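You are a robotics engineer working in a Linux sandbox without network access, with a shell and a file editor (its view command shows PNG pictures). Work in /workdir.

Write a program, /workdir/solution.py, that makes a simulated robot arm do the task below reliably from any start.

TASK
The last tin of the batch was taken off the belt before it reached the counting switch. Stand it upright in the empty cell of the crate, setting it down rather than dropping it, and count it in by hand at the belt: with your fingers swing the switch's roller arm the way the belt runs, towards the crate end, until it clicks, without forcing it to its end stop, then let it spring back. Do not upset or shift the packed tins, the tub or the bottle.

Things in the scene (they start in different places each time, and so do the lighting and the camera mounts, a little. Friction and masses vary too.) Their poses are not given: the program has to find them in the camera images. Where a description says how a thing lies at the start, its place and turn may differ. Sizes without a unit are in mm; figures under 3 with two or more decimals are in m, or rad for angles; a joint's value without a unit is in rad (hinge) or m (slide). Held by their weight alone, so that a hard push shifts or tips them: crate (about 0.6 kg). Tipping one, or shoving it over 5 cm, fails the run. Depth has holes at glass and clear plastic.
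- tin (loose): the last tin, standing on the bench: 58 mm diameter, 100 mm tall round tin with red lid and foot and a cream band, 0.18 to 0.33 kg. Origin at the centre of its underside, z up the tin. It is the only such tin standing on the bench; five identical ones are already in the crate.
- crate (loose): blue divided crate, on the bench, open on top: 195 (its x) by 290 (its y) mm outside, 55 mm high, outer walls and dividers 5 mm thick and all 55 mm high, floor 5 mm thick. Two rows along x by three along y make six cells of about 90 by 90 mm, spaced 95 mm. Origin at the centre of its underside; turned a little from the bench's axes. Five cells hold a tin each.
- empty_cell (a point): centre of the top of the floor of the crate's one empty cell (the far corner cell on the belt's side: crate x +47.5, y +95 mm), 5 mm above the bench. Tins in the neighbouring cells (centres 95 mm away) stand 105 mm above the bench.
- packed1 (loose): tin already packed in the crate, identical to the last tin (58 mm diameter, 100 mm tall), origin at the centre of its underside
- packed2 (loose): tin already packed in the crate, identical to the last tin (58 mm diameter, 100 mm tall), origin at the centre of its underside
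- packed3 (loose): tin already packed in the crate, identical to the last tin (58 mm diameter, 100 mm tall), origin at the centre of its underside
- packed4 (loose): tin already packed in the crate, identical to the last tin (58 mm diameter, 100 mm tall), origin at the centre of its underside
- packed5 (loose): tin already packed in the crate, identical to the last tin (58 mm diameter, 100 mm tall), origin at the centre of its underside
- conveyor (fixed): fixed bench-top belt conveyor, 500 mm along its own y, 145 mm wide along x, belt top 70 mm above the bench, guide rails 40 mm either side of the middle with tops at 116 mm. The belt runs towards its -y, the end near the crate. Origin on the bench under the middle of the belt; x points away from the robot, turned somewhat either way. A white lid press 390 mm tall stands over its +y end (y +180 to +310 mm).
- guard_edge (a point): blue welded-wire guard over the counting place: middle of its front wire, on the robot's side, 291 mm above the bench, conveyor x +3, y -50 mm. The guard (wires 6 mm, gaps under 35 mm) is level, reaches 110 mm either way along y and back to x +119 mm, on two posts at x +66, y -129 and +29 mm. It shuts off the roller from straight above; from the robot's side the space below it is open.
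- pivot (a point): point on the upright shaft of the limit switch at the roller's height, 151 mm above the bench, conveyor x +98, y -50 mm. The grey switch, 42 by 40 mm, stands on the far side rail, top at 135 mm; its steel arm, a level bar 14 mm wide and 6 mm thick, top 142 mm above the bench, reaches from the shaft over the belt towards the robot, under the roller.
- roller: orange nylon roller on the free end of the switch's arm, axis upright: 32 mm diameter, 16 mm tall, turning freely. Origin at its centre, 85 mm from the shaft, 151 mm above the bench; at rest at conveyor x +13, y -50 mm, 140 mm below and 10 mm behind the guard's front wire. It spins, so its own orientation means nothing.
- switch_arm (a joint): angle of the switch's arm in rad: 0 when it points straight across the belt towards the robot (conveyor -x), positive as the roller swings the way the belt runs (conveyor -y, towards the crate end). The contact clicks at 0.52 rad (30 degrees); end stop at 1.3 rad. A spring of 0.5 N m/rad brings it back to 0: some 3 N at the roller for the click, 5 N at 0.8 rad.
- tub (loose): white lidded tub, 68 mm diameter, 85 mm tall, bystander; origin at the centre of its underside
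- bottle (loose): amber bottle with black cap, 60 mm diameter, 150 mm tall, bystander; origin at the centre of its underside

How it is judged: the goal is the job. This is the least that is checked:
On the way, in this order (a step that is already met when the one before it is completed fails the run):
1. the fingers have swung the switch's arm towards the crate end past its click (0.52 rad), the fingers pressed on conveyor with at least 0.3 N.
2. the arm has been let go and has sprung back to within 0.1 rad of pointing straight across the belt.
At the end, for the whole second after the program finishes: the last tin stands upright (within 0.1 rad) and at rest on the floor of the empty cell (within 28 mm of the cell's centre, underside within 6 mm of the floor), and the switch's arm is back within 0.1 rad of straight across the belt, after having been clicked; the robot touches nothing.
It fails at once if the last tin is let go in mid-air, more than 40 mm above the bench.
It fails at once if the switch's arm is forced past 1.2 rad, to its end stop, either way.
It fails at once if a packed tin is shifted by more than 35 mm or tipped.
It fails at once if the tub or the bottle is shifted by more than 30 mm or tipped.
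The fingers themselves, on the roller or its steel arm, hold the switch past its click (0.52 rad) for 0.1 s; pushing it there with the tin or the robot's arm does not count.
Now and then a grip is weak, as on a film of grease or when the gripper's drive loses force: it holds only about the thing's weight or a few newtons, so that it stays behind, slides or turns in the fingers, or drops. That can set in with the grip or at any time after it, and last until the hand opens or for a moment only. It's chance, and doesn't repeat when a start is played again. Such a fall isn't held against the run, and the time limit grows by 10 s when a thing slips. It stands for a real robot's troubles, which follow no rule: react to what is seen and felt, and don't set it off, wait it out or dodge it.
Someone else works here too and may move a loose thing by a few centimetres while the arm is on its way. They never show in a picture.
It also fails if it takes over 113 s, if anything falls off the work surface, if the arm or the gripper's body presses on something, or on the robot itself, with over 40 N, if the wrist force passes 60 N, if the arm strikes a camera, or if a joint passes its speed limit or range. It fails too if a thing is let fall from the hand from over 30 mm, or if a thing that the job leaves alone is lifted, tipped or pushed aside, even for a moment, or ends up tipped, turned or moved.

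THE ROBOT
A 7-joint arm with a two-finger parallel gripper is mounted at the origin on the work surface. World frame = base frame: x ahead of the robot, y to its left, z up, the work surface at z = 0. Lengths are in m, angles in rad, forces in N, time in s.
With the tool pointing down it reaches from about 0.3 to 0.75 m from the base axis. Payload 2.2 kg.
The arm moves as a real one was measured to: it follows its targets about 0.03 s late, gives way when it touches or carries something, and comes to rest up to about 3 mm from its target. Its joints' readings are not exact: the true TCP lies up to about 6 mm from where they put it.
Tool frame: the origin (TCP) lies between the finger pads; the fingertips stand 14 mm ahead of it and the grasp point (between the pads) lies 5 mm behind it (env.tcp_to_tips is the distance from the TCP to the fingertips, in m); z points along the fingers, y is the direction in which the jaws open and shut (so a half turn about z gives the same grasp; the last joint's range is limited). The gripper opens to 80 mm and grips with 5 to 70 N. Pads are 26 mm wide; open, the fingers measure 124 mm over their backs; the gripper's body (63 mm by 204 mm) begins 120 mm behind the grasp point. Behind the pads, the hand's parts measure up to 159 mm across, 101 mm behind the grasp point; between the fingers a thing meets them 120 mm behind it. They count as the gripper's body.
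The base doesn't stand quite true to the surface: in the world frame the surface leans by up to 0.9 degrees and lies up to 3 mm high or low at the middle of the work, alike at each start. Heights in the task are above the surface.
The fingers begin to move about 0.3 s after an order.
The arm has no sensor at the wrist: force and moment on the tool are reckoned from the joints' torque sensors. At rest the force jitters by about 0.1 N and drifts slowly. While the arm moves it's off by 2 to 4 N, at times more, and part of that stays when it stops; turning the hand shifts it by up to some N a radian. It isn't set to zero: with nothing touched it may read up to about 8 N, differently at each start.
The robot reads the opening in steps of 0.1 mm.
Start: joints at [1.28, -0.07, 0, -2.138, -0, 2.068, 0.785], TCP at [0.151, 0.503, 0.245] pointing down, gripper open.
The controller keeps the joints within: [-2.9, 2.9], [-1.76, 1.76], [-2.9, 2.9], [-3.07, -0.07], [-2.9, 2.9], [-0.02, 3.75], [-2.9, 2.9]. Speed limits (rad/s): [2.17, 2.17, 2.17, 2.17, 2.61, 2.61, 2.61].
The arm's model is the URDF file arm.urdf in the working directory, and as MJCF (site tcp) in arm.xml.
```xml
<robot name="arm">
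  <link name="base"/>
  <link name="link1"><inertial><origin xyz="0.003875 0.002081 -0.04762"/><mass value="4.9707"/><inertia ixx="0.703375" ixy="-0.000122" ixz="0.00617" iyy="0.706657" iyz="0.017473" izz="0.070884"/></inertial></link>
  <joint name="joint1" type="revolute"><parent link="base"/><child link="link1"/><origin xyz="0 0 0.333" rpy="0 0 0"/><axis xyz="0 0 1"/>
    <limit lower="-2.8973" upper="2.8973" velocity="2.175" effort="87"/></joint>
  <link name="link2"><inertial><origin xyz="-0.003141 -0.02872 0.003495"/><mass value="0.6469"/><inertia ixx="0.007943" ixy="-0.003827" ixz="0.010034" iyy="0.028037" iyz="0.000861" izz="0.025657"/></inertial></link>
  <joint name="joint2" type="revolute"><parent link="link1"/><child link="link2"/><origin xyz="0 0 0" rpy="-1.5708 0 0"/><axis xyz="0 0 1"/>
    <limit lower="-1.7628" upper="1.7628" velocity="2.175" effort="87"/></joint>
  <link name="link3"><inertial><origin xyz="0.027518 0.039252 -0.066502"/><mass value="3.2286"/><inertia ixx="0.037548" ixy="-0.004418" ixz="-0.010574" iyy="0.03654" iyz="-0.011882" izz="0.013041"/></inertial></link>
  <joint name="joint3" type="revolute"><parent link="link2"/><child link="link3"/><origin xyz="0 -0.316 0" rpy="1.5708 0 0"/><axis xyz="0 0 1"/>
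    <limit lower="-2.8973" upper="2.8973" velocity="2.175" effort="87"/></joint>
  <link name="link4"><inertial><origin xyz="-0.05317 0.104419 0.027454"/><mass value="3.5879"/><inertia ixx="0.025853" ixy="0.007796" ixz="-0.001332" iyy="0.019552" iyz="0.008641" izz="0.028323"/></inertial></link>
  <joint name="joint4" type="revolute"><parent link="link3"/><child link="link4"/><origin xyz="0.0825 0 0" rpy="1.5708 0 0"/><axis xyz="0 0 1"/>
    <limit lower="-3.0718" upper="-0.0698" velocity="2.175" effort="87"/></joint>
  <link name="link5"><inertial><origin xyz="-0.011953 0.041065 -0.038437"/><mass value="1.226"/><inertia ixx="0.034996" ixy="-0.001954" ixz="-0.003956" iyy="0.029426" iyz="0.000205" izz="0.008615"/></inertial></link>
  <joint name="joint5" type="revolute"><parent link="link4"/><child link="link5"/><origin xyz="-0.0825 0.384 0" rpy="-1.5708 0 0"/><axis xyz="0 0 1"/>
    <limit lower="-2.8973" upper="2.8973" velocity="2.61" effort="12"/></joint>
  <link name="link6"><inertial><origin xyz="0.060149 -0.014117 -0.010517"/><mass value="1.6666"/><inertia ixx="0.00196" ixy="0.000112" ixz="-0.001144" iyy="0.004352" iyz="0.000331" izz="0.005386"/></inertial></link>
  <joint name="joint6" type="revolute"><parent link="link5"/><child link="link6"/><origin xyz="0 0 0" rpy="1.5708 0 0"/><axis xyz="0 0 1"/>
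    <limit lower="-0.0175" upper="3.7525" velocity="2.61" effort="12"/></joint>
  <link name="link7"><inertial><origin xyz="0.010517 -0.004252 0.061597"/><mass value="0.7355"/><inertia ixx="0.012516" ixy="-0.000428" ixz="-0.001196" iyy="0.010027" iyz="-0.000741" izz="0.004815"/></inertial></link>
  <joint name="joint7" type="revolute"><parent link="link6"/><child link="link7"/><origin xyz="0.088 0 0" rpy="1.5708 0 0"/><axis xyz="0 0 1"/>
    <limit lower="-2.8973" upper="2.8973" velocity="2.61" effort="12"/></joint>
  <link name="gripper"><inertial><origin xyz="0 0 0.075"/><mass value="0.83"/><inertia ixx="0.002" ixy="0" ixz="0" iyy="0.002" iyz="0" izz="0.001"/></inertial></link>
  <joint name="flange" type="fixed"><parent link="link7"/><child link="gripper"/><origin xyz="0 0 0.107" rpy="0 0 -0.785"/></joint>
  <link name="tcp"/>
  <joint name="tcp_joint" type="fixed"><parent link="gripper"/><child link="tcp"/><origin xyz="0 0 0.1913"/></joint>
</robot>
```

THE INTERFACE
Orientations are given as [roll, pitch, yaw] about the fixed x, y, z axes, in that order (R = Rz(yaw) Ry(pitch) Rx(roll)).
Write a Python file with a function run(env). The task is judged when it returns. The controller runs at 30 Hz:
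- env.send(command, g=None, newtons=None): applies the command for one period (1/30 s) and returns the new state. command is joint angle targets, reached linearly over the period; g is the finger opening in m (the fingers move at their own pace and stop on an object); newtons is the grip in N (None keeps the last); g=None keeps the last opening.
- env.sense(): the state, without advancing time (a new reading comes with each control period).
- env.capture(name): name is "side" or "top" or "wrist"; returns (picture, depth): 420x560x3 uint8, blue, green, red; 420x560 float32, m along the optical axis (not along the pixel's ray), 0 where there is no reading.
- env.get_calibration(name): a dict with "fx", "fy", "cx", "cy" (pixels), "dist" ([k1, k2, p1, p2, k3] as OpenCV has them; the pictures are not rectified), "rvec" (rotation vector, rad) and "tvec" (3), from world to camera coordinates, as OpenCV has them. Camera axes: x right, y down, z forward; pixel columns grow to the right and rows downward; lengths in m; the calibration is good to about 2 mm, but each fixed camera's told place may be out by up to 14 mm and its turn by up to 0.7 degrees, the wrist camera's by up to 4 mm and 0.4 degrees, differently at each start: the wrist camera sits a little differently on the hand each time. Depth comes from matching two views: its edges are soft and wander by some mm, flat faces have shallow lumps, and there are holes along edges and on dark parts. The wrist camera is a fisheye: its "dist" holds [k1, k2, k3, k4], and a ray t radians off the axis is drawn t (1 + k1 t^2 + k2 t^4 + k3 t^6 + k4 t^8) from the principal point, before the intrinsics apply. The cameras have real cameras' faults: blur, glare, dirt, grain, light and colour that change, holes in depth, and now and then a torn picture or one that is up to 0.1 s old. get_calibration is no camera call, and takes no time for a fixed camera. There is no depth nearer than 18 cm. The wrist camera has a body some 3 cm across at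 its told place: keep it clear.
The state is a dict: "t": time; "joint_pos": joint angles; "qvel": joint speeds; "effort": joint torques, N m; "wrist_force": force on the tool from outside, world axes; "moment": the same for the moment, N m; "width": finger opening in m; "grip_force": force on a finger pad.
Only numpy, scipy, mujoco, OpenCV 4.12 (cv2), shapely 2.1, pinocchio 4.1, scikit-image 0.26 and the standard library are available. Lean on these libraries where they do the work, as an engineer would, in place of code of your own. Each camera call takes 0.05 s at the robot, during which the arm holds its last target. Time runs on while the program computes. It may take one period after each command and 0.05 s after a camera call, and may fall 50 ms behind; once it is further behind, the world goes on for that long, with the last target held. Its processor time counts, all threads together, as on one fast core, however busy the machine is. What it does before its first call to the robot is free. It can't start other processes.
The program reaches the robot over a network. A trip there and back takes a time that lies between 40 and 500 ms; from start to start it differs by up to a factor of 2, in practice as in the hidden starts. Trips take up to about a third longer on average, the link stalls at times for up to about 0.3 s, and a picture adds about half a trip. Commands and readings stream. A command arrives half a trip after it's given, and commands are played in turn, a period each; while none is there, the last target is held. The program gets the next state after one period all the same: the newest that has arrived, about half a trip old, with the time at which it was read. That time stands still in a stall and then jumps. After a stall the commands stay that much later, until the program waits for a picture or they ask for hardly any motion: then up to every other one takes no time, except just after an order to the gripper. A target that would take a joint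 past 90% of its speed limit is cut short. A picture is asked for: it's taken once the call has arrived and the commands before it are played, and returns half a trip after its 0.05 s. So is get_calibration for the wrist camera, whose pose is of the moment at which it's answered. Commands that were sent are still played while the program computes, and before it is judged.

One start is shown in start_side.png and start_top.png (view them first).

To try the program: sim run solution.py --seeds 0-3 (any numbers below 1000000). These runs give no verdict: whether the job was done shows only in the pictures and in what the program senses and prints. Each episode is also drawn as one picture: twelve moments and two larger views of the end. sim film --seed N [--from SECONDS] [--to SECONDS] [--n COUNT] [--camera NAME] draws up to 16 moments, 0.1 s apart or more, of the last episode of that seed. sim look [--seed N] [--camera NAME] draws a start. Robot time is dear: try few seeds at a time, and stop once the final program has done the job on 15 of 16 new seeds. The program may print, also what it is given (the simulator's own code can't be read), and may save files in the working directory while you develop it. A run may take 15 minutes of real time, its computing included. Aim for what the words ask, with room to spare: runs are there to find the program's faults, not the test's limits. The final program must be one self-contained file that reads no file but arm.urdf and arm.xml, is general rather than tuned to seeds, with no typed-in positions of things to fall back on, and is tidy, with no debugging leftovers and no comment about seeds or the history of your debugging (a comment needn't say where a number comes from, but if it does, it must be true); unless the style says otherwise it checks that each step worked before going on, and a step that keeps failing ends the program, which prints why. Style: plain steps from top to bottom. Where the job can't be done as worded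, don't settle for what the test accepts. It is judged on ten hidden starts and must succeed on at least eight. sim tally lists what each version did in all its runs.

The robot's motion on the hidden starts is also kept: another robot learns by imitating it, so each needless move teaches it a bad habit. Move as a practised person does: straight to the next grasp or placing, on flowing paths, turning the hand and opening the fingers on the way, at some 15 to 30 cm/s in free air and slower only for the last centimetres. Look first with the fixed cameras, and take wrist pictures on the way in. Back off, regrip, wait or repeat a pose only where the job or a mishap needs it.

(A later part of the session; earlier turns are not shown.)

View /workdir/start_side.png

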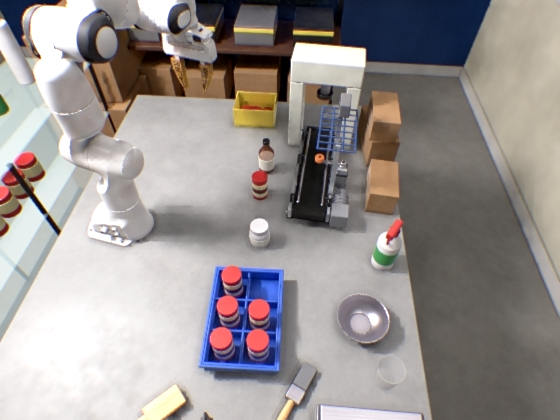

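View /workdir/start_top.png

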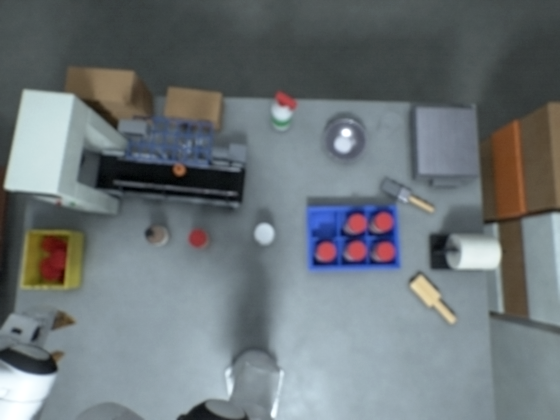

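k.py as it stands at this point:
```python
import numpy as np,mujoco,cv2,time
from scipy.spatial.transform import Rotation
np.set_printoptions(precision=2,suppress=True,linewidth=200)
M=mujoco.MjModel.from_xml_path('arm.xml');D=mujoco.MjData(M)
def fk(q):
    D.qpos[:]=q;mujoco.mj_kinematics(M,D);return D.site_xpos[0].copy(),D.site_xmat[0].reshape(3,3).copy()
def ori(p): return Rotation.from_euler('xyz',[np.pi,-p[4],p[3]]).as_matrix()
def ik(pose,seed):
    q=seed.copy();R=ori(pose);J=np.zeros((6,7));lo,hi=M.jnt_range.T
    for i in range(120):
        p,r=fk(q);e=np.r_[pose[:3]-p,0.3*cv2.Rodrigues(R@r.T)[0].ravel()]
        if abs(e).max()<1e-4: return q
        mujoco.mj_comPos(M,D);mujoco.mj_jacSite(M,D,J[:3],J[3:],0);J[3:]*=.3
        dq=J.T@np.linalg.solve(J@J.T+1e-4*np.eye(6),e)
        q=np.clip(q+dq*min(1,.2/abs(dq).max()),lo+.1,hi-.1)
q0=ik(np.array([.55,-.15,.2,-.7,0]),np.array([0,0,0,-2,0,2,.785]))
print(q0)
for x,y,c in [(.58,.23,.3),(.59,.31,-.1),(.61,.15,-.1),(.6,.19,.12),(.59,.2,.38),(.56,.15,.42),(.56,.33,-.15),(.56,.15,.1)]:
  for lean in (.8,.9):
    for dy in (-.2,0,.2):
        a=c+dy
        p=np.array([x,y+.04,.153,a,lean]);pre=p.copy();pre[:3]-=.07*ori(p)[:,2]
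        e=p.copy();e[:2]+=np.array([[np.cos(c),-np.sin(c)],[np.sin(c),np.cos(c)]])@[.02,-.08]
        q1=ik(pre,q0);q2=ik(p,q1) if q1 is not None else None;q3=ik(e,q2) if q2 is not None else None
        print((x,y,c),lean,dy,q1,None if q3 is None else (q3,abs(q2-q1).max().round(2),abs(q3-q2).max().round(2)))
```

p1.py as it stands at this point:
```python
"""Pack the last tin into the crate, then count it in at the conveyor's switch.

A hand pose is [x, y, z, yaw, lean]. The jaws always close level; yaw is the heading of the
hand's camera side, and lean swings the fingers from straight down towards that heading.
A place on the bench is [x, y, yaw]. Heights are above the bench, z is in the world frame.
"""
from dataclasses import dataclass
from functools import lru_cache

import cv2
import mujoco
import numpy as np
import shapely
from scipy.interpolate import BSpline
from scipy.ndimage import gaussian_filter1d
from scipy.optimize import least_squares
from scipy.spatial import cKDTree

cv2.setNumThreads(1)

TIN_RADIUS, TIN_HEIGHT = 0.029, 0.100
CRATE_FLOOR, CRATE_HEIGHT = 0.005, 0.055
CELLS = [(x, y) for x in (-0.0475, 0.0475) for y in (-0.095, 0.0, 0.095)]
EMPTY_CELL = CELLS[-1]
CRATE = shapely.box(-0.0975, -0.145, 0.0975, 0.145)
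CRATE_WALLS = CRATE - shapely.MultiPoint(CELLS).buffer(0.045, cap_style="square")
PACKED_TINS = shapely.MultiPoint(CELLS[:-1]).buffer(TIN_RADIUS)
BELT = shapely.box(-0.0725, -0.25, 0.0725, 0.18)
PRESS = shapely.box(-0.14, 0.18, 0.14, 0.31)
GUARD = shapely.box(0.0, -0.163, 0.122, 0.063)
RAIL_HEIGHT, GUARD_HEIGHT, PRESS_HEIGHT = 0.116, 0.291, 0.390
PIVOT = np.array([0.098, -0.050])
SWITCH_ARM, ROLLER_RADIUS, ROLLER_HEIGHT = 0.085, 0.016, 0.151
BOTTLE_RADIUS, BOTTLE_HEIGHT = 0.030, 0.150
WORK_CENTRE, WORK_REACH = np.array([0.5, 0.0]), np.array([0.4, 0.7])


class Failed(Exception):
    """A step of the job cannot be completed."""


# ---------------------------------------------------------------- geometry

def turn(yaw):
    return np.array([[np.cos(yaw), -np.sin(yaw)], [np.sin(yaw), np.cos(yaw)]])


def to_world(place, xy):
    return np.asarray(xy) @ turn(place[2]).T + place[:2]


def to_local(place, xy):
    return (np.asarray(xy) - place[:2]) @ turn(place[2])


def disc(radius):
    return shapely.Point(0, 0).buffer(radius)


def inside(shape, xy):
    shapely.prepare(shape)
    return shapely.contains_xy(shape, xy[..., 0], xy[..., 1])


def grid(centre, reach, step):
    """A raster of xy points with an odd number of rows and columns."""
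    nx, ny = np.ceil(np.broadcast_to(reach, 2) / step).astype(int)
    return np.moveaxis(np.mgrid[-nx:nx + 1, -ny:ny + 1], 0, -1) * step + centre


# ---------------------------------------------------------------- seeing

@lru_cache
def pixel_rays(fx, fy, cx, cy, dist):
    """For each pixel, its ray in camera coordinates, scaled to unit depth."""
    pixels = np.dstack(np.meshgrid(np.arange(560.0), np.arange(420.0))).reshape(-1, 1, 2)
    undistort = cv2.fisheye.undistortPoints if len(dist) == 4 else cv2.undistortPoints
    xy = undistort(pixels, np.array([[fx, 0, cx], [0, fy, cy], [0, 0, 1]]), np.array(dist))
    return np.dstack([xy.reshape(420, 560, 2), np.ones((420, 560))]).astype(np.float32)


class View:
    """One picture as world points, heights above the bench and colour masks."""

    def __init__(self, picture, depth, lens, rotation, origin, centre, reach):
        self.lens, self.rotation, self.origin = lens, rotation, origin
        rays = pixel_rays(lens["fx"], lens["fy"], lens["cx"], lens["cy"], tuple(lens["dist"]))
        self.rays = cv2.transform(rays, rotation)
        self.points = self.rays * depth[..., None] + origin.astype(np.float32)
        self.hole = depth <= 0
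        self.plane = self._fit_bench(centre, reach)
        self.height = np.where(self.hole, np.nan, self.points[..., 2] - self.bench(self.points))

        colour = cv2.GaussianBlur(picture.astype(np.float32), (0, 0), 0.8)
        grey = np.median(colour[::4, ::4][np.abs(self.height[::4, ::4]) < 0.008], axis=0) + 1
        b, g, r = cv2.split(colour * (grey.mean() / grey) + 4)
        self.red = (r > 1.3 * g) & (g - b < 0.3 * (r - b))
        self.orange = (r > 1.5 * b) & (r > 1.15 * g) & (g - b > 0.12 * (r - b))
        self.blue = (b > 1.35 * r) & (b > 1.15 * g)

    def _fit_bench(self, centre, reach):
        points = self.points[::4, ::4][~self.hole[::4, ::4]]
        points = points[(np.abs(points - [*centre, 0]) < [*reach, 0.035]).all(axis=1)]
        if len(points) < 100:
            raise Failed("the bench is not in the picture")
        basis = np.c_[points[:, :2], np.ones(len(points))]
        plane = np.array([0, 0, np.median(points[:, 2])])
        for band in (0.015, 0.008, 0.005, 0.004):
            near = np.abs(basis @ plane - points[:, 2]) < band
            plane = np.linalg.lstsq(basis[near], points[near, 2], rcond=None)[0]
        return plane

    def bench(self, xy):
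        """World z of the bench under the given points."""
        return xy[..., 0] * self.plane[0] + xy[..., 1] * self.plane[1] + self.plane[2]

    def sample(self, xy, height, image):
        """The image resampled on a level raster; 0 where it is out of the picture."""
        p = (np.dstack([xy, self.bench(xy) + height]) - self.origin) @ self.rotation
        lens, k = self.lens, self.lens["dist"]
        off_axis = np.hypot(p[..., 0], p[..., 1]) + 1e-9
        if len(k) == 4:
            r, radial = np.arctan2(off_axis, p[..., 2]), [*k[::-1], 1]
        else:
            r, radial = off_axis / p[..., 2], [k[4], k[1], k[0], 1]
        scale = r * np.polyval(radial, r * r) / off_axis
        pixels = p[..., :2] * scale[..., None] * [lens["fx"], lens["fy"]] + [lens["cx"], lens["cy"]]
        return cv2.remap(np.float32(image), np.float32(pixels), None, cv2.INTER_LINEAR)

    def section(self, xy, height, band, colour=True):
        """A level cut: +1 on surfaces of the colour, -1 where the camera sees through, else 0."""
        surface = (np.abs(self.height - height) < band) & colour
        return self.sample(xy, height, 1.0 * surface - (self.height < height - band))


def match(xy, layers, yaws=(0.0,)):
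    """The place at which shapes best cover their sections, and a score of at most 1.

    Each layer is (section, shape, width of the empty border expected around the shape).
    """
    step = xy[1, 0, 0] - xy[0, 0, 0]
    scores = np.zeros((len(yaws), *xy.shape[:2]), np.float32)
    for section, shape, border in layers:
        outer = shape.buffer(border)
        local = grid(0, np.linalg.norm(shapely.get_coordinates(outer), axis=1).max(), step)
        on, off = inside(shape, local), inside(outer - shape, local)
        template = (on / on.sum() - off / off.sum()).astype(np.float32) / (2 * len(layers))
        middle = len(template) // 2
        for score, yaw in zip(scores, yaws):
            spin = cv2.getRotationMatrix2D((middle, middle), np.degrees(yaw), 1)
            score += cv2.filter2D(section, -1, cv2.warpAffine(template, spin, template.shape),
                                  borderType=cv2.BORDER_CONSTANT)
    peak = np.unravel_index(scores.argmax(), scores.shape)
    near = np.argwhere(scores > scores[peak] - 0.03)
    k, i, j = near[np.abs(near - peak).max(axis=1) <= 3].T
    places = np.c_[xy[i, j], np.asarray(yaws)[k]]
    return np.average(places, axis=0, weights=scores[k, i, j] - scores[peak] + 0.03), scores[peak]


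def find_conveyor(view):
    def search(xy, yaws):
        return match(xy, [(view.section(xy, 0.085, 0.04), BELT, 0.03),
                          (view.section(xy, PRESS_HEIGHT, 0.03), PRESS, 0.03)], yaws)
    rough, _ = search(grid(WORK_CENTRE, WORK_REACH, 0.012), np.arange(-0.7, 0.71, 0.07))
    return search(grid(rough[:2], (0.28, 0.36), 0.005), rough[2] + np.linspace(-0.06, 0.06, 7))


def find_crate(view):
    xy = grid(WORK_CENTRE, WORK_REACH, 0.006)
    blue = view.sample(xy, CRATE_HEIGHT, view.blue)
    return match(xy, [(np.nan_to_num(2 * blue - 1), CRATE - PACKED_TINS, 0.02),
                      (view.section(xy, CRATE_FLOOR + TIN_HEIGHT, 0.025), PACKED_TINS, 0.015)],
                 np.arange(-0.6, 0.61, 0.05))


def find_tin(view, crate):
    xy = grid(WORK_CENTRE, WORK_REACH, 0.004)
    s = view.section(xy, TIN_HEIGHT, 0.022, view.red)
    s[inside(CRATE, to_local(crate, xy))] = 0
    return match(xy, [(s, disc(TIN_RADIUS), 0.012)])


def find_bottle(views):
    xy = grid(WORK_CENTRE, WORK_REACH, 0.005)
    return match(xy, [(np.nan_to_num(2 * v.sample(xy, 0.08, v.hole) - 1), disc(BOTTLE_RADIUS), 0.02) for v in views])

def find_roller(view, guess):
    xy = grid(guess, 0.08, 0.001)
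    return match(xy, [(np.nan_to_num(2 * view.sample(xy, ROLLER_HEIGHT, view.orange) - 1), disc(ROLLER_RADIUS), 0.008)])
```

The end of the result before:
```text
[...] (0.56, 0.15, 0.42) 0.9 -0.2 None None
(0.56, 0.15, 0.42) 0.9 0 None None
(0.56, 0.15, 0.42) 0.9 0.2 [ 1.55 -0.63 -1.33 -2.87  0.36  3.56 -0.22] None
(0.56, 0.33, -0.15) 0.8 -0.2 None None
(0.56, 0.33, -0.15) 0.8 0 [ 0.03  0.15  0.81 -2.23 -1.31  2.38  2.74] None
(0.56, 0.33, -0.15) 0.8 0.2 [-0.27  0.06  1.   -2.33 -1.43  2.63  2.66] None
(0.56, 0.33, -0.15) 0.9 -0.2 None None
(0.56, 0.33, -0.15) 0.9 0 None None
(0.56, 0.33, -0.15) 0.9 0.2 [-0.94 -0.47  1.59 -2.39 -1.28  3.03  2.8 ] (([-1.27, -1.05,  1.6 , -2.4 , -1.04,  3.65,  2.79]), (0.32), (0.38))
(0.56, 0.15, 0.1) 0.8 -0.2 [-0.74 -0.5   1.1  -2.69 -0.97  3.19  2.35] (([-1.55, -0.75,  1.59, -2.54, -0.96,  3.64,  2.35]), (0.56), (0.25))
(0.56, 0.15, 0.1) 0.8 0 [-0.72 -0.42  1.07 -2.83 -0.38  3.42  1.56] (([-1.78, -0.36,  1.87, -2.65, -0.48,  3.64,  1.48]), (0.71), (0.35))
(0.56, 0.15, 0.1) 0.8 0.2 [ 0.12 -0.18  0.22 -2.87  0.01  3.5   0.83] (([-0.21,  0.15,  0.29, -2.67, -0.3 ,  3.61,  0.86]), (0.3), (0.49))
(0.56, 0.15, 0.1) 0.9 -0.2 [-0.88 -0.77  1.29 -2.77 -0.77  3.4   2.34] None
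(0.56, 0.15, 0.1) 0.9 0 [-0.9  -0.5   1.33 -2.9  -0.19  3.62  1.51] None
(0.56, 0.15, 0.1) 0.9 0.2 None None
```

```bash
cd /workdir; sed -i '/^q0=ik/,$d' k.py; cat >> k.py <<'E'
E=lambda s,a:Rotation.from_euler(s,a).as_matrix()
for x,y,c in [(.58,.23,.3),(.59,.31,-.1),(.61,.15,-.1),(.6,.19,.12),(.56,.15,.42),(.56,.33,-.15),(.56,.15,.1)]:
  print((x,y,c))
  for lean in (.68,.76):
   for roll in (0,.15,.3):
    for dy in (0,.15):
        R=E('ZXY',[c+dy,roll,-lean])@np.diag([1,-1,-1]);ori=lambda p:R
        p=np.array([x,y+.04,.153]);pre=p-.07*R[:,2]
        e=p+E('z',c)@[.02,-.08,0]
        q2=ik(p,np.array([np.arctan2(y,x),.2,0,-2.45,0,3.35,.785]))
        if q2 is None: continue
        q1=ik(pre,q2);q3=ik(e,q2)
        if q1 is None or q3 is None: continue
        print('  ',lean,roll,dy,q2,abs(q2-q1).max().round(2),abs(q3-q2).max().round(2))
E
python3 k.py
```

```text
(0.58, 0.23, 0.3)
   0.68 0 0 [ 1.11  0.21 -0.57 -2.47  0.4   3.32  0.66] 1.28 0.76
   0.68 0 0.15 [ 0.36  0.16  0.07 -2.5  -0.04  3.34  0.79] 0.25 0.69
   0.68 0.15 0 [ 0.15  0.17  0.27 -2.5  -0.05  3.36  0.98] 0.96 0.58
   0.68 0.15 0.15 [-0.46  0.26  0.77 -2.47 -0.4   3.33  1.04] 1.02 0.35
   0.68 0.3 0 [-0.47  0.28  0.78 -2.5  -0.37  3.39  1.2 ] 0.96 0.34
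   0.68 0.3 0.15 [-0.79  0.43  1.05 -2.45 -0.52  3.29  1.08] 0.59 0.22
   0.76 0 0 [ 0.9   0.22 -0.34 -2.51  0.4   3.48  0.65] 0.87 0.48
   0.76 0 0.15 [ 0.36  0.19  0.06 -2.54 -0.02  3.49  0.78] 0.25 0.48
   0.76 0.15 0 [ 0.26  0.2   0.17 -2.54  0.02  3.51  0.94] 0.29 0.46
   0.76 0.15 0.15 [-0.21  0.24  0.51 -2.52 -0.4   3.49  1.07] 0.86 0.41
   0.76 0.3 0 [-0.21  0.26  0.52 -2.54 -0.31  3.55  1.19] 0.64 0.38
   0.76 0.3 0.15 [-0.6   0.38  0.82 -2.48 -0.61  3.47  1.2 ] 0.69 0.34
(0.59, 0.31, -0.1)
   0.68 0 0 [ 1.85  0.82 -1.21 -2.16  0.72  2.87  1.17] 0.27 0.18
   0.68 0 0.15 [ 1.75  0.64 -1.09 -2.22  0.64  3.03  1.01] 0.36 0.17
   0.68 0.15 0 [ 1.75  0.65 -1.08 -2.22  0.8   3.05  1.09] 0.36 0.2
   0.68 0.15 0.15 [ 1.52  0.46 -0.85 -2.27  0.65  3.19  0.96] 0.55 0.34
   0.68 0.3 0 [ 1.45  0.44 -0.74 -2.27  0.84  3.27  0.98] 0.6 0.49
   0.68 0.3 0.15 [ 0.96  0.31 -0.31 -2.33  0.52  3.36  1.  ] 0.86 0.55
   0.76 0 0 [ 1.9   0.92 -1.22 -2.17  0.87  2.93  1.11] 0.26 0.22
   0.76 0 0.15 [ 1.78  0.7  -1.07 -2.23  0.83  3.12  0.9 ] 0.36 0.23
   0.76 0.15 0 [ 1.8   0.74 -1.08 -2.21  1.01  3.11  0.97] 0.35 0.29
   0.76 0.15 0.15 [ 1.5   0.48 -0.77 -2.27  0.84  3.32  0.82] 0.56 0.43
   0.76 0.3 0 [ 1.41  0.47 -0.64 -2.25  0.99  3.4   0.86] 0.62 0.45
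   0.76 0.3 0.15 [ 0.96  0.34 -0.26 -2.35  0.59  3.49  0.97] 0.42 0.38
(0.61, 0.15, -0.1)
   0.68 0 0 [ 1.62  0.5  -1.12 -2.39  0.74  3.15  0.81] 0.49 0.3
   0.68 0 0.15 [ 1.36  0.31 -0.9  -2.44  0.6   3.27  0.68] 0.81 0.53
   0.68 0.15 0 [ 1.23  0.28 -0.75 -2.44  0.72  3.31  0.75] 0.93 0.64
   0.68 0.15 0.15 [ 0.6   0.18 -0.22 -2.49  0.32  3.36  0.85] 2.29 0.73
   0.68 0.3 0 [ 0.38  0.18 -0.   -2.52  0.3   3.44  1.05] 0.73 0.55
   0.76 0 0 [ 1.56  0.5  -1.   -2.39  0.98  3.29  0.62] 0.54 0.46
   0.76 0 0.15 [ 1.14  0.29 -0.62 -2.46  0.72  3.44  0.56] 0.92 0.45
   0.76 0.15 0 [ 1.01  0.28 -0.49 -2.45  0.78  3.48  0.7 ] 0.77 0.46
   0.76 0.15 0.15 [ 0.56  0.21 -0.16 -2.53  0.33  3.51  0.86] 0.56 0.5
   0.76 0.3 0 [ 0.46  0.22 -0.04 -2.54  0.36  3.58  1.04] 0.3 0.46
   0.76 0.3 0.15 [-0.02  0.22  0.31 -2.56 -0.02  3.58  1.12] 0.37 0.45
(0.6, 0.19, 0.12)
   0.68 0 0 [ 1.39  0.31 -0.87 -2.43  0.57  3.27  0.69] 0.82 0.58
   0.68 0 0.15 [ 0.86  0.19 -0.41 -2.47  0.3   3.33  0.68] 1.46 0.79
   0.68 0.15 0 [ 0.64  0.18 -0.19 -2.48  0.3   3.36  0.86] 1.55 0.72
   0.68 0.15 0.15 [-0.1   0.19  0.41 -2.49 -0.15  3.35  1.01] 1.4 0.57
   0.68 0.3 0.15 [-0.64  0.32  0.86 -2.48 -0.41  3.37  1.17] 0.82 0.34
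   0.76 0 0 [ 1.18  0.29 -0.61 -2.45  0.69  3.44  0.57] 0.91 0.48
   0.76 0 0.15 [ 0.7   0.21 -0.25 -2.52  0.28  3.48  0.69] 0.78 0.49
   0.76 0.15 0 [ 0.61  0.21 -0.15 -2.52  0.31  3.51  0.87] 0.54 0.48
   0.76 0.15 0.15 [ 0.07  0.21  0.26 -2.53 -0.09  3.5   0.98] 0.55 0.46
   0.76 0.3 0 [ 0.03  0.23  0.32 -2.55 -0.03  3.57  1.12] 0.39 0.42
   0.76 0.3 0.15 [-0.38  0.29  0.6  -2.52 -0.4   3.53  1.2 ] 0.66 0.38
(0.56, 0.15, 0.42)
   0.68 0 0 [-0.24  0.08  0.43 -2.62 -0.52  3.39  1.09] 1.71 0.58
   0.68 0 0.15 [-0.93  0.22  1.01 -2.54 -0.95  3.33  1.21] 0.83 0.28
   0.68 0.15 0 [-1.    0.25  1.08 -2.57 -0.83  3.34  1.29] 0.78 0.26
   0.68 0.15 0.15 [-1.22  0.48  1.28 -2.53 -0.85  3.2   1.03] 0.49 0.23
   0.68 0.3 0 [-1.2   0.49  1.25 -2.56 -0.79  3.26  1.16] 0.5 0.24
   0.68 0.3 0.15 [-1.3   0.7   1.34 -2.51 -0.78  3.09  0.92] 0.36 0.19
   0.76 0 0 [-0.05  0.1   0.27 -2.68 -0.31  3.54  0.9 ] 0.7 0.5
   0.76 0 0.15 [-0.48  0.17  0.54 -2.6  -0.8   3.53  1.1 ] 0.7 0.58
   0.76 0.15 0 [-0.55  0.18  0.63 -2.61 -0.74  3.54  1.25] 0.7 0.48
   0.76 0.15 0.15 [-1.01  0.37  1.   -2.52 -1.08  3.42  1.28] 0.67 0.43
   0.76 0.3 0 [-0.96  0.36  0.96 -2.56 -0.94  3.49  1.35] 0.7 0.38
   0.76 0.3 0.15 [-1.26  0.68  1.23 -2.51 -1.02  3.23  1.12] 0.41 0.29
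(0.56, 0.33, -0.15)
   0.68 0 0 [ 1.98  0.92 -1.29 -2.16  0.76  2.77  1.27] 0.23 0.18
   0.68 0 0.15 [ 1.93  0.75 -1.2  -2.23  0.73  2.94  1.09] 0.3 0.18
   0.68 0.15 0 [ 1.94  0.78 -1.2  -2.23  0.89  2.95  1.17] 0.3 0.22
   0.68 0.15 0.15 [ 1.79  0.56 -1.04 -2.28  0.8   3.12  1.  ] 0.44 0.21
   0.68 0.3 0 [ 1.77  0.57 -0.99 -2.27  1.03  3.18  1.01] 0.45 0.39
   0.68 0.3 0.15 [ 1.36  0.35 -0.59 -2.33  0.79  3.34  0.93] 0.8 0.5
   0.76 0 0 [ 2.03  1.04 -1.3  -2.18  0.89  2.81  1.23] 0.22 0.21
   0.76 0 0.15 [ 1.97  0.84 -1.2  -2.24  0.92  3.    1.  ] 0.29 0.23
   0.76 0.15 0 [ 1.99  0.91 -1.22 -2.22  1.07  2.97  1.1 ] 0.28 0.3
   0.76 0.15 0.15 [ 1.81  0.62 -1.   -2.27  1.03  3.21  0.85] 0.43 0.38
   0.76 0.3 0 [ 1.8   0.66 -0.98 -2.23  1.28  3.24  0.84] 0.44 0.55
   0.76 0.3 0.15 [ 1.27  0.37 -0.46 -2.33  0.87  3.48  0.87] 0.58 0.38
(0.56, 0.15, 0.1)
   0.68 0 0 [ 1.52  0.2  -0.94 -2.54  0.98  3.34  0.3 ] 0.89 0.69
   0.68 0 0.15 [ 0.77  0.07 -0.31 -2.63  0.47  3.39  0.5 ] 1.93 1.03
   0.68 0.15 0 [ 0.48  0.06 -0.08 -2.65  0.27  3.42  0.86] 0.46 0.91
   0.68 0.15 0.15 [-0.33  0.09  0.51 -2.63 -0.48  3.41  1.27] 1.54 0.68
   0.68 0.3 0 [-0.35  0.11  0.54 -2.66 -0.4   3.49  1.39] 1.09 0.57
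   0.68 0.3 0.15 [-0.89  0.23  0.97 -2.6  -0.74  3.43  1.43] 0.87 0.37
   0.76 0 0 [ 1.03  0.16 -0.45 -2.61  0.78  3.54  0.46] 0.69 0.55
   0.76 0 0.15 [ 0.59  0.1  -0.17 -2.68  0.27  3.55  0.67] 0.55 0.6
   0.76 0.15 0 [ 0.49  0.1  -0.08 -2.69  0.26  3.57  0.89] 0.38 0.57
   0.76 0.15 0.15 [-0.07  0.11  0.31 -2.69 -0.22  3.57  1.06] 0.62 0.53
   0.76 0.3 0 [-0.08  0.13  0.34 -2.71 -0.16  3.63  1.21] 0.48 0.47
   0.76 0.3 0.15 [-0.49  0.19  0.6  -2.66 -0.57  3.61  1.33] 0.63 0.46
```

```bash
cd /workdir; python3 - <<'E'
s=open('p1.py').read()
s=s[:s.index('def find_crate')]
s=s.replace('from scipy.spatial import cKDTree\n','from scipy.spatial import cKDTree\nfrom scipy.spatial.transform import Rotation\n')
s=s.replace('shapely.box(-0.14, 0.18, 0.14, 0.31)','shapely.box(-0.13, 0.18, 0.13, 0.31)')
s=s.replace('''self.orange = (r > 1.5 * b) & (r > 1.15 * g) & (g - b > 0.12 * (r - b))''','self.warmth = np.maximum(r - b, 0)')
s=s.replace('''

class Failed''','''
PERIOD = 1 / 30
OPEN, GRIP = 0.080, 45.0
GRASP_HEIGHT = 0.072        # TCP above the tin's foot: the fingertips stay above the crate's walls
FINGER_THICKNESS = 0.012    # from pad to back, level with the TCP
CLICK_ANGLE, PUSH_ANGLE = 0.52, 0.72


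class Failed''')
s+='''def find_crate(view):
    xy = grid(WORK_CENTRE, WORK_REACH, 0.006)
    return match(xy, [(view.sample(xy, CRATE_HEIGHT, 2 * view.blue - 1), CRATE - PACKED_TINS, 0.02),
                      (view.section(xy, CRATE_FLOOR + TIN_HEIGHT, 0.025), PACKED_TINS, 0.015)],
                 np.arange(-0.6, 0.61, 0.05))


def find_crate_close(view, guess):
    def search(centre, step, yaws):
        xy = grid(centre, (0.18, 0.22), step)
        return match(xy, [(view.section(xy, CRATE_HEIGHT, 0.015), CRATE_WALLS.buffer(step / 2), 0.012)], yaws)
    rough, _ = search(guess[:2], 0.003, guess[2] + np.linspace(-0.3, 0.3, 13))
    return search(rough[:2], 0.0015, rough[2] + np.linspace(-0.04, 0.04, 5))


def find_tin(view, crate, centre=WORK_CENTRE, reach=WORK_REACH, step=0.004):
    xy = grid(centre, reach, step)
    s = view.section(xy, TIN_HEIGHT, 0.02, view.red)
    s[inside(CRATE, to_local(crate, xy))] = 0
    return match(xy, [(s, disc(TIN_RADIUS), 0.012)])


def find_bottle(top, side):
    xy = grid(WORK_CENTRE, WORK_REACH, 0.005)
    glass = [(v.sample(xy, 0.08, 2 * v.hole - 1), disc(BOTTLE_RADIUS), 0.02) for v in (top, side)]
    return match(xy, [*glass, (top.section(xy, BOTTLE_HEIGHT, 0.025), disc(0.013), 0.03)])


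def find_roller(view, guess, reach):
    xy = grid(guess, reach, 0.001)
    warmth = view.sample(xy, ROLLER_HEIGHT, view.warmth)
    level = max(np.percentile(warmth, 97), 12)
    return match(xy, [(np.minimum(2 * warmth / level - 1, 1), disc(ROLLER_RADIUS), 0.008)])


def roller_at(angle):
    """The roller's centre on the conveyor at a given angle of the switch's arm."""
    return PIVOT - SWITCH_ARM * np.array([np.cos(angle), np.sin(angle)])


def prism(shape, place, low, high):
    """Points on the sides and top of an upright prism."""
    outline = shapely.get_coordinates(shape.exterior.segmentize(0.01))
    raster = grid(shape.centroid.coords[0], 0.15, 0.012)
    layers = [(outline, z) for z in np.arange(high, low, -0.012)] + [(raster[inside(shape, raster)], high)]
    return np.vstack([np.c_[to_world(place, xy), np.full(len(xy), z)] for xy, z in layers])


@dataclass
class Scene:
    conveyor: np.ndarray
    crate: np.ndarray
    tin: np.ndarray
    obstacles: cKDTree


def fixed_view(env, name):
    lens = env.get_calibration(name)
    rotation = cv2.Rodrigues(np.asarray(lens["rvec"]))[0].T
    return View(*env.capture(name), lens, rotation, -rotation @ lens["tvec"], WORK_CENTRE, WORK_REACH)


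def survey(env):
    top, side = fixed_view(env, "top"), fixed_view(env, "side")
    conveyor, conveyor_score = find_conveyor(top)
    found = []
    for view in (top, side):
        crate = find_crate(view)
        found.append([crate, find_tin(view, crate[0]), find_roller(view, to_world(conveyor, roller_at(0)), 0.06)])
    print(conveyor_score, found)
    (crate, _), (tin, _), (roller, _) = found[0]
    conveyor[:2] += roller[:2] - to_world(conveyor, roller_at(0))
    gaps = [b[:2] - a[:2] for (a, _), (b, _) in zip(*found) if np.linalg.norm(b[:2] - a[:2]) < 0.05]
    shift = np.r_[np.median(gaps, axis=0) / 2 if gaps else (0, 0), 0]

    raised = (top.height > 0.03) & (top.height < 0.26)
    points = np.c_[top.points[raised, :2], top.height[raised]]
    points = points[(points[:, 0] > 0.25) & (np.linalg.norm(points[:, :2] - tin[:2], axis=1) > 0.045)]
    points = np.vstack([points, prism(PRESS, conveyor, 0, PRESS_HEIGHT),
                        prism(GUARD, conveyor, GUARD_HEIGHT - 0.003, GUARD_HEIGHT),
                        prism(shapely.box(-0.043, -0.23, 0.043, 0.18), conveyor, 0.11, RAIL_HEIGHT),
                        prism(disc(BOTTLE_RADIUS), find_bottle(top, side)[0], 0.05, BOTTLE_HEIGHT)])
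    return Scene(conveyor + shift, crate + shift, (tin + shift)[:2], cKDTree(points + shift))


# ---------------------------------------------------------------- kinematics

MODEL = mujoco.MjModel.from_xml_path("arm.xml")
DATA = mujoco.MjData(MODEL)
Q_MIN, Q_MAX = MODEL.jnt_range[:, 0] + 0.1, MODEL.jnt_range[:, 1] - 0.1
WRIST_SPHERES = [(5, (0, 0.06, 0), 0.062), (5, (0, 0.08, -0.1), 0.04), (6, (0, 0, 0), 0.055),
                 (6, (0.085, 0.03, 0), 0.052), (7, (0, 0, 0.02), 0.05), (7, (0, 0, 0.075), 0.05),
                 (7, (0.045, 0.045, 0.085), 0.03)]


def forward(q):
    """The TCP's position and rotation."""
    DATA.qpos[:] = q
    mujoco.mj_kinematics(MODEL, DATA)
    return DATA.site_xpos[0].copy(), DATA.site_xmat[0].reshape(3, 3).copy()


def pointing(yaw, lean=0.0):
    """Jaws level, camera side towards yaw, fingers leant from straight down towards that side."""
    return Rotation.from_euler("xyz", [np.pi, -lean, yaw]).as_matrix()


def inverse(position, rotation, seed):
    """Joint angles near the seed for a TCP pose, with the elbow kept up; None if out of reach."""
    q, jacobian = seed.copy(), np.zeros((7, 7))
    jacobian[6, 2] = 0.3
    for _ in range(60):
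        p, r = forward(q)
        error = np.r_[position - p, cv2.Rodrigues(rotation @ r.T)[0].ravel(), -0.3 * q[2]]
        if np.abs(error[:6]).max() < 2e-4:
            return q
        mujoco.mj_comPos(MODEL, DATA)
        mujoco.mj_jacSite(MODEL, DATA, jacobian[:3], jacobian[3:6], 0)
        step = np.linalg.solve(jacobian.T @ jacobian + 1e-4 * np.eye(7), jacobian.T @ error)
        q = np.clip(q + step * min(1, 0.4 / np.abs(step).max()), Q_MIN, Q_MAX)
    return None


def joints(position, yaw, lean=0.0):
    bearing = np.arctan2(position[1], position[0])
    return inverse(position, pointing(yaw, lean), np.array([bearing, 0.2, 0, -2.2, 0, 2.4, bearing + np.pi / 4 - yaw]))


@lru_cache
def hand_spheres(opening):
    """Rows of [x, y, z, radius] in the tool frame that cover the fingers, body and camera."""
    fingers = [(0, side * (opening / 2 + out), z, r) for side in (-1, 1) for z, out, r in
               [(0.002, 0.006, 0.013), (-0.02, 0.009, 0.014), (-0.045, 0.011, 0.016),
                (-0.075, 0.014, 0.019), (-0.105, 0.018, 0.022)]]
    body = [(0, y, z, 0.035) for y in np.linspace(-0.07, 0.07, 5) for z in (-0.15, -0.175)]
    return np.array([*fingers, *body, (0.074, -0.01, -0.171, 0.022), (0.05, 0, -0.18, 0.03)])


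def spheres(q, hand):
    """Centres and radii of the hand's and the wrist's spheres in the world."""
    p, r = forward(q)
    wrist = [DATA.xpos[link] + DATA.xmat[link].reshape(3, 3) @ at for link, at, _ in WRIST_SPHERES]
    return np.vstack([hand[:, :3] @ r.T + p, wrist]), np.r_[hand[:, 3], [s[2] for s in WRIST_SPHERES]]


def clearance(scene, path, hand):
    """For each joint pose, the least gap to the obstacles."""
    centres, radii = zip(*(spheres(q, hand) for q in path))
    return np.minimum((scene.obstacles.query(centres, distance_upper_bound=0.11)[0] - radii).min(axis=1), 0.045)


def spline(controls, count):
    """Joint poses along the smooth curve that rounds the corners between the control poses."""
    degree = min(2, len(controls) - 1)
    knots = np.r_[[0] * degree, np.linspace(0, 1, len(controls) - degree + 1), [1] * degree]
    return BSpline(knots, np.array(controls), degree)(np.linspace(0, 1, count))


def route(scene, start, ending, hand, lifts=(0.0,)):
    """The shortest clear path from start, rising by one of the lifts, into the ending's poses."""
    (p0, r0), (p1, _) = forward(start), forward(ending[0])
    at_ends = clearance(scene, [start, ending[-1]], hand)
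    options = []
    for lift in lifts:
        raised = inverse(p0 + [0, 0, lift], r0, start)
        if raised is None:
            continue
        head = [start, raised] if lift else [start]
        for share, inwards, up in [(0.5, 0, 0), (0.5, 0, 0.04), (0.5, 0.05, 0), (0.5, 0.05, 0.04), (0.5, 0.1, 0),
                                   (0.75, 0.06, 0), (0.75, 0.12, 0), (0.25, 0.06, 0), (0.5, 0.1, 0.08)]:
            via = (1 - share) * (p0 + [0, 0, lift]) + share * p1
            via += [*(-inwards * via[:2] / np.linalg.norm(via[:2])), up]
            blend = (1 - share) * raised + share * ending[0]
            middle = reach_softly(via, blend)
            controls = [*head, middle, *ending]
            path = spline(controls, 28)
            tcp = np.array([forward(q)[0] for q in path])
            options.append((np.linalg.norm(np.diff(tcp, axis=0), axis=1).sum(), controls, path, tcp))
    best = (np.inf, None, None)
    for length, controls, path, tcp in sorted(options, key=lambda option: option[0]):
        if length > best[0]:
            break
        from_ends = np.linalg.norm(tcp[:, None, :2] - tcp[[0, -1], :2], axis=2)
        wanted = np.minimum(0.035, (at_ends - 0.003 + 0.5 * from_ends).min(axis=1))
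        shortfall = max(0, (wanted - clearance(scene, path, hand)).max())
        if length + 20 * shortfall < best[0]:
            best = (length + 20 * shortfall, controls, shortfall)
    print('route', best[0], best[2], at_ends)
    if best[2] > 0.022:
        raise Failed("there is no clear way for the hand")
    return best[1][1:]


def reach_softly(position, q):
    """The nearest joint angles that put the TCP at the position, turning the hand but little."""
    q, rotation, jacobian = q.copy(), forward(q)[1], np.zeros((6, 7))
    weights = np.repeat([1, 0.3], 3)
    for _ in range(4):
        p, r = forward(q)
        mujoco.mj_comPos(MODEL, DATA)
        mujoco.mj_jacSite(MODEL, DATA, jacobian[:3], jacobian[3:], 0)
        j, error = jacobian * weights[:, None], np.r_[position - p, cv2.Rodrigues(rotation @ r.T)[0].ravel()] * weights
        q = np.clip(q + np.linalg.solve(j.T @ j + 0.005 * np.eye(7), j.T @ error), Q_MIN, Q_MAX)
    return q


# ---------------------------------------------------------------- moving

class Robot:
    def __init__(self, env):
        self.env = env
        self.lens = env.get_calibration("wrist")
        self.target = np.array(env.sense()["joint_pos"])
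        p, r = forward(self.target)
        camera = cv2.Rodrigues(np.asarray(self.lens["rvec"]))[0].T
        self.camera_rotation = r.T @ camera
        self.camera_position = r.T @ (-camera @ self.lens["tvec"] - p)

    def tcp(self):
        return forward(self.env.sense()["joint_pos"])

    def move(self, controls, speed=0.28, end_speed=None, slow_for=0.02, opening=None, after=0.0, stop=None):
        """Follow a smooth path, slowing for its last stretch; False if stop(state) cut it short."""
        path = spline([self.target, *controls], 150)
        tcp = np.array([forward(q)[0] for q in path])
        steps = np.linalg.norm(np.diff(tcp, axis=0), axis=1)
        travelled = np.r_[0, np.cumsum(steps)]
        steps = np.maximum(steps, 0.2 * np.abs(np.diff(path, axis=0)).max(axis=1)) + 1e-9
        limit = np.where(travelled[-1] - travelled < slow_for, end_speed or speed, speed)
        limit[[0, -1]] = 0
        along = np.r_[0, np.cumsum(steps)]
        speeds = np.sqrt((limit ** 2 + 2 * 0.8 * np.abs(along[:, None] - along)).min(axis=1))
        times = np.r_[0, np.cumsum(2 * steps / (speeds[1:] + speeds[:-1]))]
        ticks = np.arange(-2 * PERIOD, times[-1] + 4 * PERIOD, PERIOD)
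        commands = np.stack([np.interp(ticks, times, joint) for joint in path.T], axis=1)
        commands = gaussian_filter1d(commands, 1.5, axis=0, mode="nearest", radius=3)
        for command, distance in zip(commands, np.interp(ticks, times, travelled)):
            state = self.env.send(command, opening if distance >= after else None)
            velocity, self.target = command - self.target, command
            if stop and stop(state):
                for share in np.linspace(0.8, 0, 5):
                    self.target = self.target + share * velocity
                    self.env.send(self.target)
                return False
        return True

    def hold(self, seconds, until=None, opening=None, newtons=None):
        """Stay put, for at most the given time."""
        for _ in range(round(seconds / PERIOD)):
            state = self.env.send(self.target, opening, newtons)
            if until and until(state):
                return True
        return False

    def look(self, centre):
        self.hold(0.07)
        picture, depth = self.env.capture("wrist")
        p, r = self.tcp()
        return View(picture, depth, self.lens, r @ self.camera_rotation, p + r @ self.camera_position, centre, (0.22, 0.22))


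# ---------------------------------------------------------------- the job

def choose_grasp(scene, preferred):
    best = (np.inf,)
    position = np.r_[scene.tin, GRASP_HEIGHT]
    for lean in (0, 0.2, -0.2, 0.4, -0.4):
        for yaw in preferred + np.arange(-2.0, 2.01, 0.2):
            cost = 0.006 * abs(yaw - preferred) + 0.04 * abs(lean)
            if cost - 0.035 > best[0]:
                continue
            column = [joints(position - back * pointing(yaw, lean)[:, 2], yaw, lean) for back in (0, 0.08)]
            if any(q is None for q in column):
                continue
            gap = clearance(scene, column, hand_spheres(OPEN)).min()
            best = min(best, (cost - min(gap, 0.035), gap, yaw, lean))
    print('grasp', best)
    return best[2:]


def pick(robot, scene):
    yaw, lean = choose_grasp(scene, 0.0)
    back = -0.08 * pointing(yaw, lean)[:, 2]
    hover = np.r_[scene.tin, GRASP_HEIGHT] + back
    robot.move(route(scene, robot.target, [joints(hover + 0.6 * back, yaw, lean), joints(hover, yaw, lean)], hand_spheres(OPEN)), opening=OPEN)
    view = robot.look(scene.tin)
    tin, score = find_tin(view, scene.crate, scene.tin, 0.11, 0.001)
    print('tin', scene.tin, tin, score, view.plane, view.bench(tin))
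    grasp = np.r_[tin[:2], view.bench(tin) + GRASP_HEIGHT]
    robot.move([joints(grasp + share * back, yaw, lean) for share in (0.85, 0.5, 0)], 0.16, 0.08)
    robot.hold(2.5, lambda s: s["grip_force"] > 0.8 * GRIP, 0.0, GRIP)
    p, r = robot.tcp()
    return yaw, lean, r.T @ (np.r_[tin[:2], view.bench(tin)] - p) * [1, 0, 1]


def place(robot, scene, grasp_yaw, lean, foot):
    up = pointing(0, lean)[2]
    hand = np.vstack([hand_spheres(2 * TIN_RADIUS), [[*(foot + h * up), TIN_RADIUS] for h in (0.02, 0.045, 0.07)]])
    cell = np.r_[to_world(scene.crate, EMPTY_CELL), CRATE_FLOOR]
    def over(height, yaw):
        return joints(cell + [0, 0, height] - pointing(yaw, lean) @ foot, yaw, lean)
    options = []
    for yaw in scene.crate[2] + np.pi / 4 * np.array([-3, -1, 1]):
        column = [over(h, yaw) for h in (0, 0.06, 0.13)]
        if all(q is not None for q in column):
            gap = clearance(scene, column, hand_spheres(OPEN)).min()
            options.append((0.003 * abs(yaw - grasp_yaw) + 0.005 * abs(yaw + 0.8) - min(gap, 0.015), gap, yaw))
    print('place', options)
    yaw = min(options)[2]
    robot.move(route(scene, robot.target, [over(0.135, yaw)], hand, (0.1, 0.14, 0.18, 0.22)))
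    view = robot.look(cell[:2])
    crate, score = find_crate_close(view, scene.crate)
    print('crate', scene.crate, crate, score, view.plane, view.bench(cell))
    assert np.linalg.norm(crate[:2]-scene.crate[:2])<.06
    xy = to_world(crate, EMPTY_CELL)
    cell = np.r_[xy, view.bench(xy) + CRATE_FLOOR]
    robot.move([over(h, yaw) for h in (0.12, 0.08, 0.04, -0.003)], 0.18, 0.03, 0.012)
    robot.hold(0.7)
    robot.hold(2, lambda s: s["width"] > 0.068, 0.076)


def press_pose(conveyor, bench, angle, seed, gap=0.0, back=0.0):
    """Joint angles that put the closed fingers' back against the roller at this switch angle."""
    roller = np.r_[to_world(conveyor, roller_at(angle)), bench + ROLLER_HEIGHT]
    ideal, hand = pointing(conveyor[2] + 0.1, 0.8), hand_spheres(0.0)

    def residuals(q):
        p, r = forward(q)
        push = (r[:, 1] + 0.2 * r[:, 2]) * [1, 1, 0]
        touch = roller - (ROLLER_RADIUS + gap) * push / np.linalg.norm(push)
        centres = hand[:, :3] @ r.T + p
        x, z = to_local(conveyor, centres[:, :2])[:, 0], centres[:, 2] - bench - GUARD_HEIGHT
        crowding = np.maximum(0.028 + hand[:, 3] - np.hypot(np.minimum(x, 0), z), 0)
        return np.r_[1000 * (p + r @ [0, FINGER_THICKNESS, back] - touch), 150 * crowding,
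                     3 * cv2.Rodrigues(r @ ideal.T)[0].ravel(), 1.2 * q[[2, 4]], 0.5 * (q - seed)]
    fit = least_squares(residuals, np.clip(seed, Q_MIN + 1e-3, Q_MAX - 1e-3), bounds=(Q_MIN, Q_MAX), ftol=1e-3, max_nfev=40)
    return fit.x


def count(robot, scene):
    conveyor = scene.conveyor.copy()
    rest = to_world(conveyor, roller_at(0))
    seed = np.array([np.arctan2(rest[1], rest[0]), 0.2, 0, -2.5, 0, 3.45, np.pi / 4])
    seed = press_pose(conveyor, 0, PUSH_ANGLE / 2, seed)
    ready = press_pose(conveyor, 0, 0, seed, 0.025, 0.06)
    robot.move(route(scene, robot.target, [ready], hand_spheres(0.076), (0.12, 0.16, 0.2)), opening=0.0, after=0.1)
    view = robot.look(to_world(conveyor, (-0.1, -0.1)))
    roller, score = find_roller(view, rest, 0.04)
    bench = view.bench(rest)
    print('roller', rest, roller, score, view.plane, bench)
    conveyor[:2] += roller[:2] - rest
    beside = press_pose(conveyor, bench, 0, seed, 0.022)
    arc = [press_pose(conveyor, bench, a, seed) for a in np.linspace(0, PUSH_ANGLE, 4)]
    print(np.array([ready, beside, *arc]), clearance(scene, arc, hand_spheres(0.0)[6:]))
    robot.move([beside, *arc], 0.15, 0.07, 0.07)
    view = robot.look(to_world(conveyor, (-0.1, -0.1)))
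    fixed_view(robot.env, 'side')
    robot.move([*arc[-2::-1], beside, ready], 0.12)
    view = robot.look(to_world(conveyor, (-0.1, -0.1)))


def run(env):
    robot = Robot(env)
    scene = survey(env)
    place(robot, scene, *pick(robot, scene))
    count(robot, scene)
'''
open('solution.py','w').write(s)
E
cat > mk.sh <<'E'
#!/bin/bash
# builds dev.py = solution.py + a recorder, and runs it
{ cat solution.py; cat <<'P'

import pickle as _pk, builtins as _b
np.set_printoptions(precision=4,suppress=True,linewidth=170,legacy='1.25')
_run=run
class _Rec:
    def __init__(s,e): s.e=e; s.log=[]; s.pics=[]; s.cal={}; s.tcp_to_tips=e.tcp_to_tips
    def sense(s): return s.e.sense()
    def send(s,c,g=None,newtons=None):
        st=s.e.send(c,g,newtons); s.log.append((np.array(c),g,st)); return st
    def capture(s,n):
        r=s.e.capture(n); s.pics.append((n,*r,s.e.sense())); return r
    def get_calibration(s,n):
        c=s.e.get_calibration(n); s.cal[n]=(c,s.e.sense()); return c
def run(env):
    r=_Rec(env)
    globals()['print']=lambda *a:_b.print('[%.1f]'%env.sense()['t'],*[round(float(x),4) if isinstance(x,(float,np.floating)) else x for x in a])
    try: _run(r)
    finally:
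        k='%.6f'%abs(env.get_calibration('top')['tvec'][1]); _b.print('KEY',k)
        _pk.dump((r.log,r.pics,r.cal),open('data/k%s.pkl'%k,'wb'))
P
cat ${EXTRA:-/dev/null}; } > dev.py
sim run dev.py --seeds $1 > out.txt 2>&1
awk '/^seed/{s=$2;sub(":","",s)} /KEY/{system("mv data/k"$2".pkl data/r"s".pkl")}' out.txt
grep -v KEY out.txt
E
chmod +x mk.sh; time ./mk.sh 0-1
```

```text
seed 0: ran (24.84 s, 0.47 s of it while the program computed)
  peaks (forces smoothed over 0.04 s; joint_speed as a share of its limit): {'wrist_N': 6.37, 'joint_speed': 0.56}
  printed:
    [2.1] 0.5898 [[(array([ 0.524 , -0.3124,  0.0724]), 0.54938173), (array([ 0.524 , -0.0347,  0.    ]), 0.75468314), (array([0.5844, 0.234 , 0.    ]), 0.50466526)], [(array([ 0.5127, -0.3222,  0.0903]), 0.5717819), (array([ 0.5094, -0.049 ,  0.    ]), 0.72076076), (array([0.5659, 0.2289, 0.    ]), 0.3772018)]]
    [2.1] grasp (-0.03380000000000001, 0.03999571121459364, 0.1999999999999993, 0)
    [2.2] route 0.6896 0 [0.045 0.045]
    [6.2] tin [ 0.5167 -0.0396] [ 0.5138 -0.0366  0.    ] 0.9282 [-0.0146  0.0007  0.0037] -0.0038
    [8.3] place [(-0.00012944710773722667, 0.015753252641170654, -2.283819111532847), (-0.0011588771403571374, 0.004332831570881235, -0.71302278473795), (-0.004737811663544424, 0.015997958065531545, 0.8577735420569466)]
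    [8.3] route 0.2736 0 [0.0442 0.045 ]
    [10.7] crate [ 0.5167 -0.3173  0.0724] [ 0.5164 -0.3156  0.0911] 0.2641 [-0.0177  0.      0.0065] -0.0034
    [14.0] route 0.555 0 [0.0101 0.033 ]
    [17.4] roller [0.5771 0.2291] [0.568  0.2275 0.    ] 0.4567 [-0.0164 -0.0026  0.0003] -0.0097
    [17.4] [[ 0.4514 -0.0603  0.0195 -2.7816  0.0221  3.5256  0.8108]
     [ 0.4714  0.1806  0.0029 -2.6579  0.0333  3.6353  0.8029]
     [ 0.4255  0.1871  0.0047 -2.6477  0.0109  3.6315  0.7919]
     [ 0.3825  0.1889  0.0069 -2.6454 -0.0098  3.6311  0.7817]
     [ 0.341   0.2012  0.0097 -2.6258 -0.0292  3.6243  0.7717]
     [ 0.3036  0.2228  0.014  -2.5903 -0.0456  3.6115  0.7626]] [ 0.008  -0.0036 -0.0014  0.0073]
seed 1: ran (25.34 s, 0.54 s of it while the program computed)
  peaks (forces smoothed over 0.04 s; joint_speed as a share of its limit): {'wrist_N': 8.38, 'joint_speed': 0.31}
  printed:
    [2.0] 0.549 [[(array([ 0.4565, -0.35  , -0.0329]), 0.5073276), (array([0.4336, 0.222 , 0.    ]), 0.76190037), (array([0.5896, 0.3238, 0.    ]), 0.5238062)], [(array([ 0.4664, -0.38  , -0.0333]), 0.6024447), (array([0.4452, 0.1852, 0.    ]), 0.6485216), (array([0.6008, 0.2859, 0.    ]), 0.37565643)]]
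    [2.0] grasp (-0.027048628202595022, 0.02824862820259502, 0.1999999999999993, 0)
    [2.0] route 0.4447 0 [0.045  0.0371]
    [5.0] tin [0.4392 0.2036] [0.4412 0.206  0.    ] 0.9315 [-0.0133 -0.0065  0.0032] -0.004
    [7.1] place [(0.005190631318196784, 0.01052251207607227, -2.389142924283632), (-0.00677859829486187, 0.009925371074771752, -0.8183465974887355), (-0.0008960411457086415, 0.01031563898015793, 0.752449729306161)]
    [7.2] route 0.6529 0.0021 [0.0183 0.045 ]
    [10.8] crate [ 0.4621 -0.3683 -0.0329] [ 0.4676 -0.364  -0.0419] 0.3309 [-0.0172 -0.0025  0.0068] -0.0013
    [14.1] route 0.6696 0 [0.0054 0.0272]
    [17.9] roller [0.5952 0.3055] [0.6002 0.3023 0.    ] 0.6049 [-0.0174 -0.0135  0.005 ] -0.0095
    [17.9] [[ 0.7538  0.1065 -0.0952 -2.5911  0.3231  3.551   0.9539]
     [ 0.8581  0.3419 -0.2189 -2.4018  0.3208  3.5492  1.0008]
     [ 0.8129  0.3352 -0.2072 -2.4144  0.3116  3.5577  0.9815]
     [ 0.7712  0.3164 -0.1919 -2.4458  0.3042  3.5724  0.965 ]
     [ 0.7419  0.3088 -0.1946 -2.46    0.2922  3.5782  0.9542]
     [ 0.698   0.3091 -0.1886 -2.4561  0.2715  3.5722  0.9455]] [-0.0051 -0.0101  0.0021  0.0067]
seed 0 drawn, picture: /workdir/pics/film_10_0.png
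seed 1 drawn, picture: /workdir/pics/film_10_1.png
2 run

real	0m16.833s
user	0m0.025s
sys	0m0.016s
```

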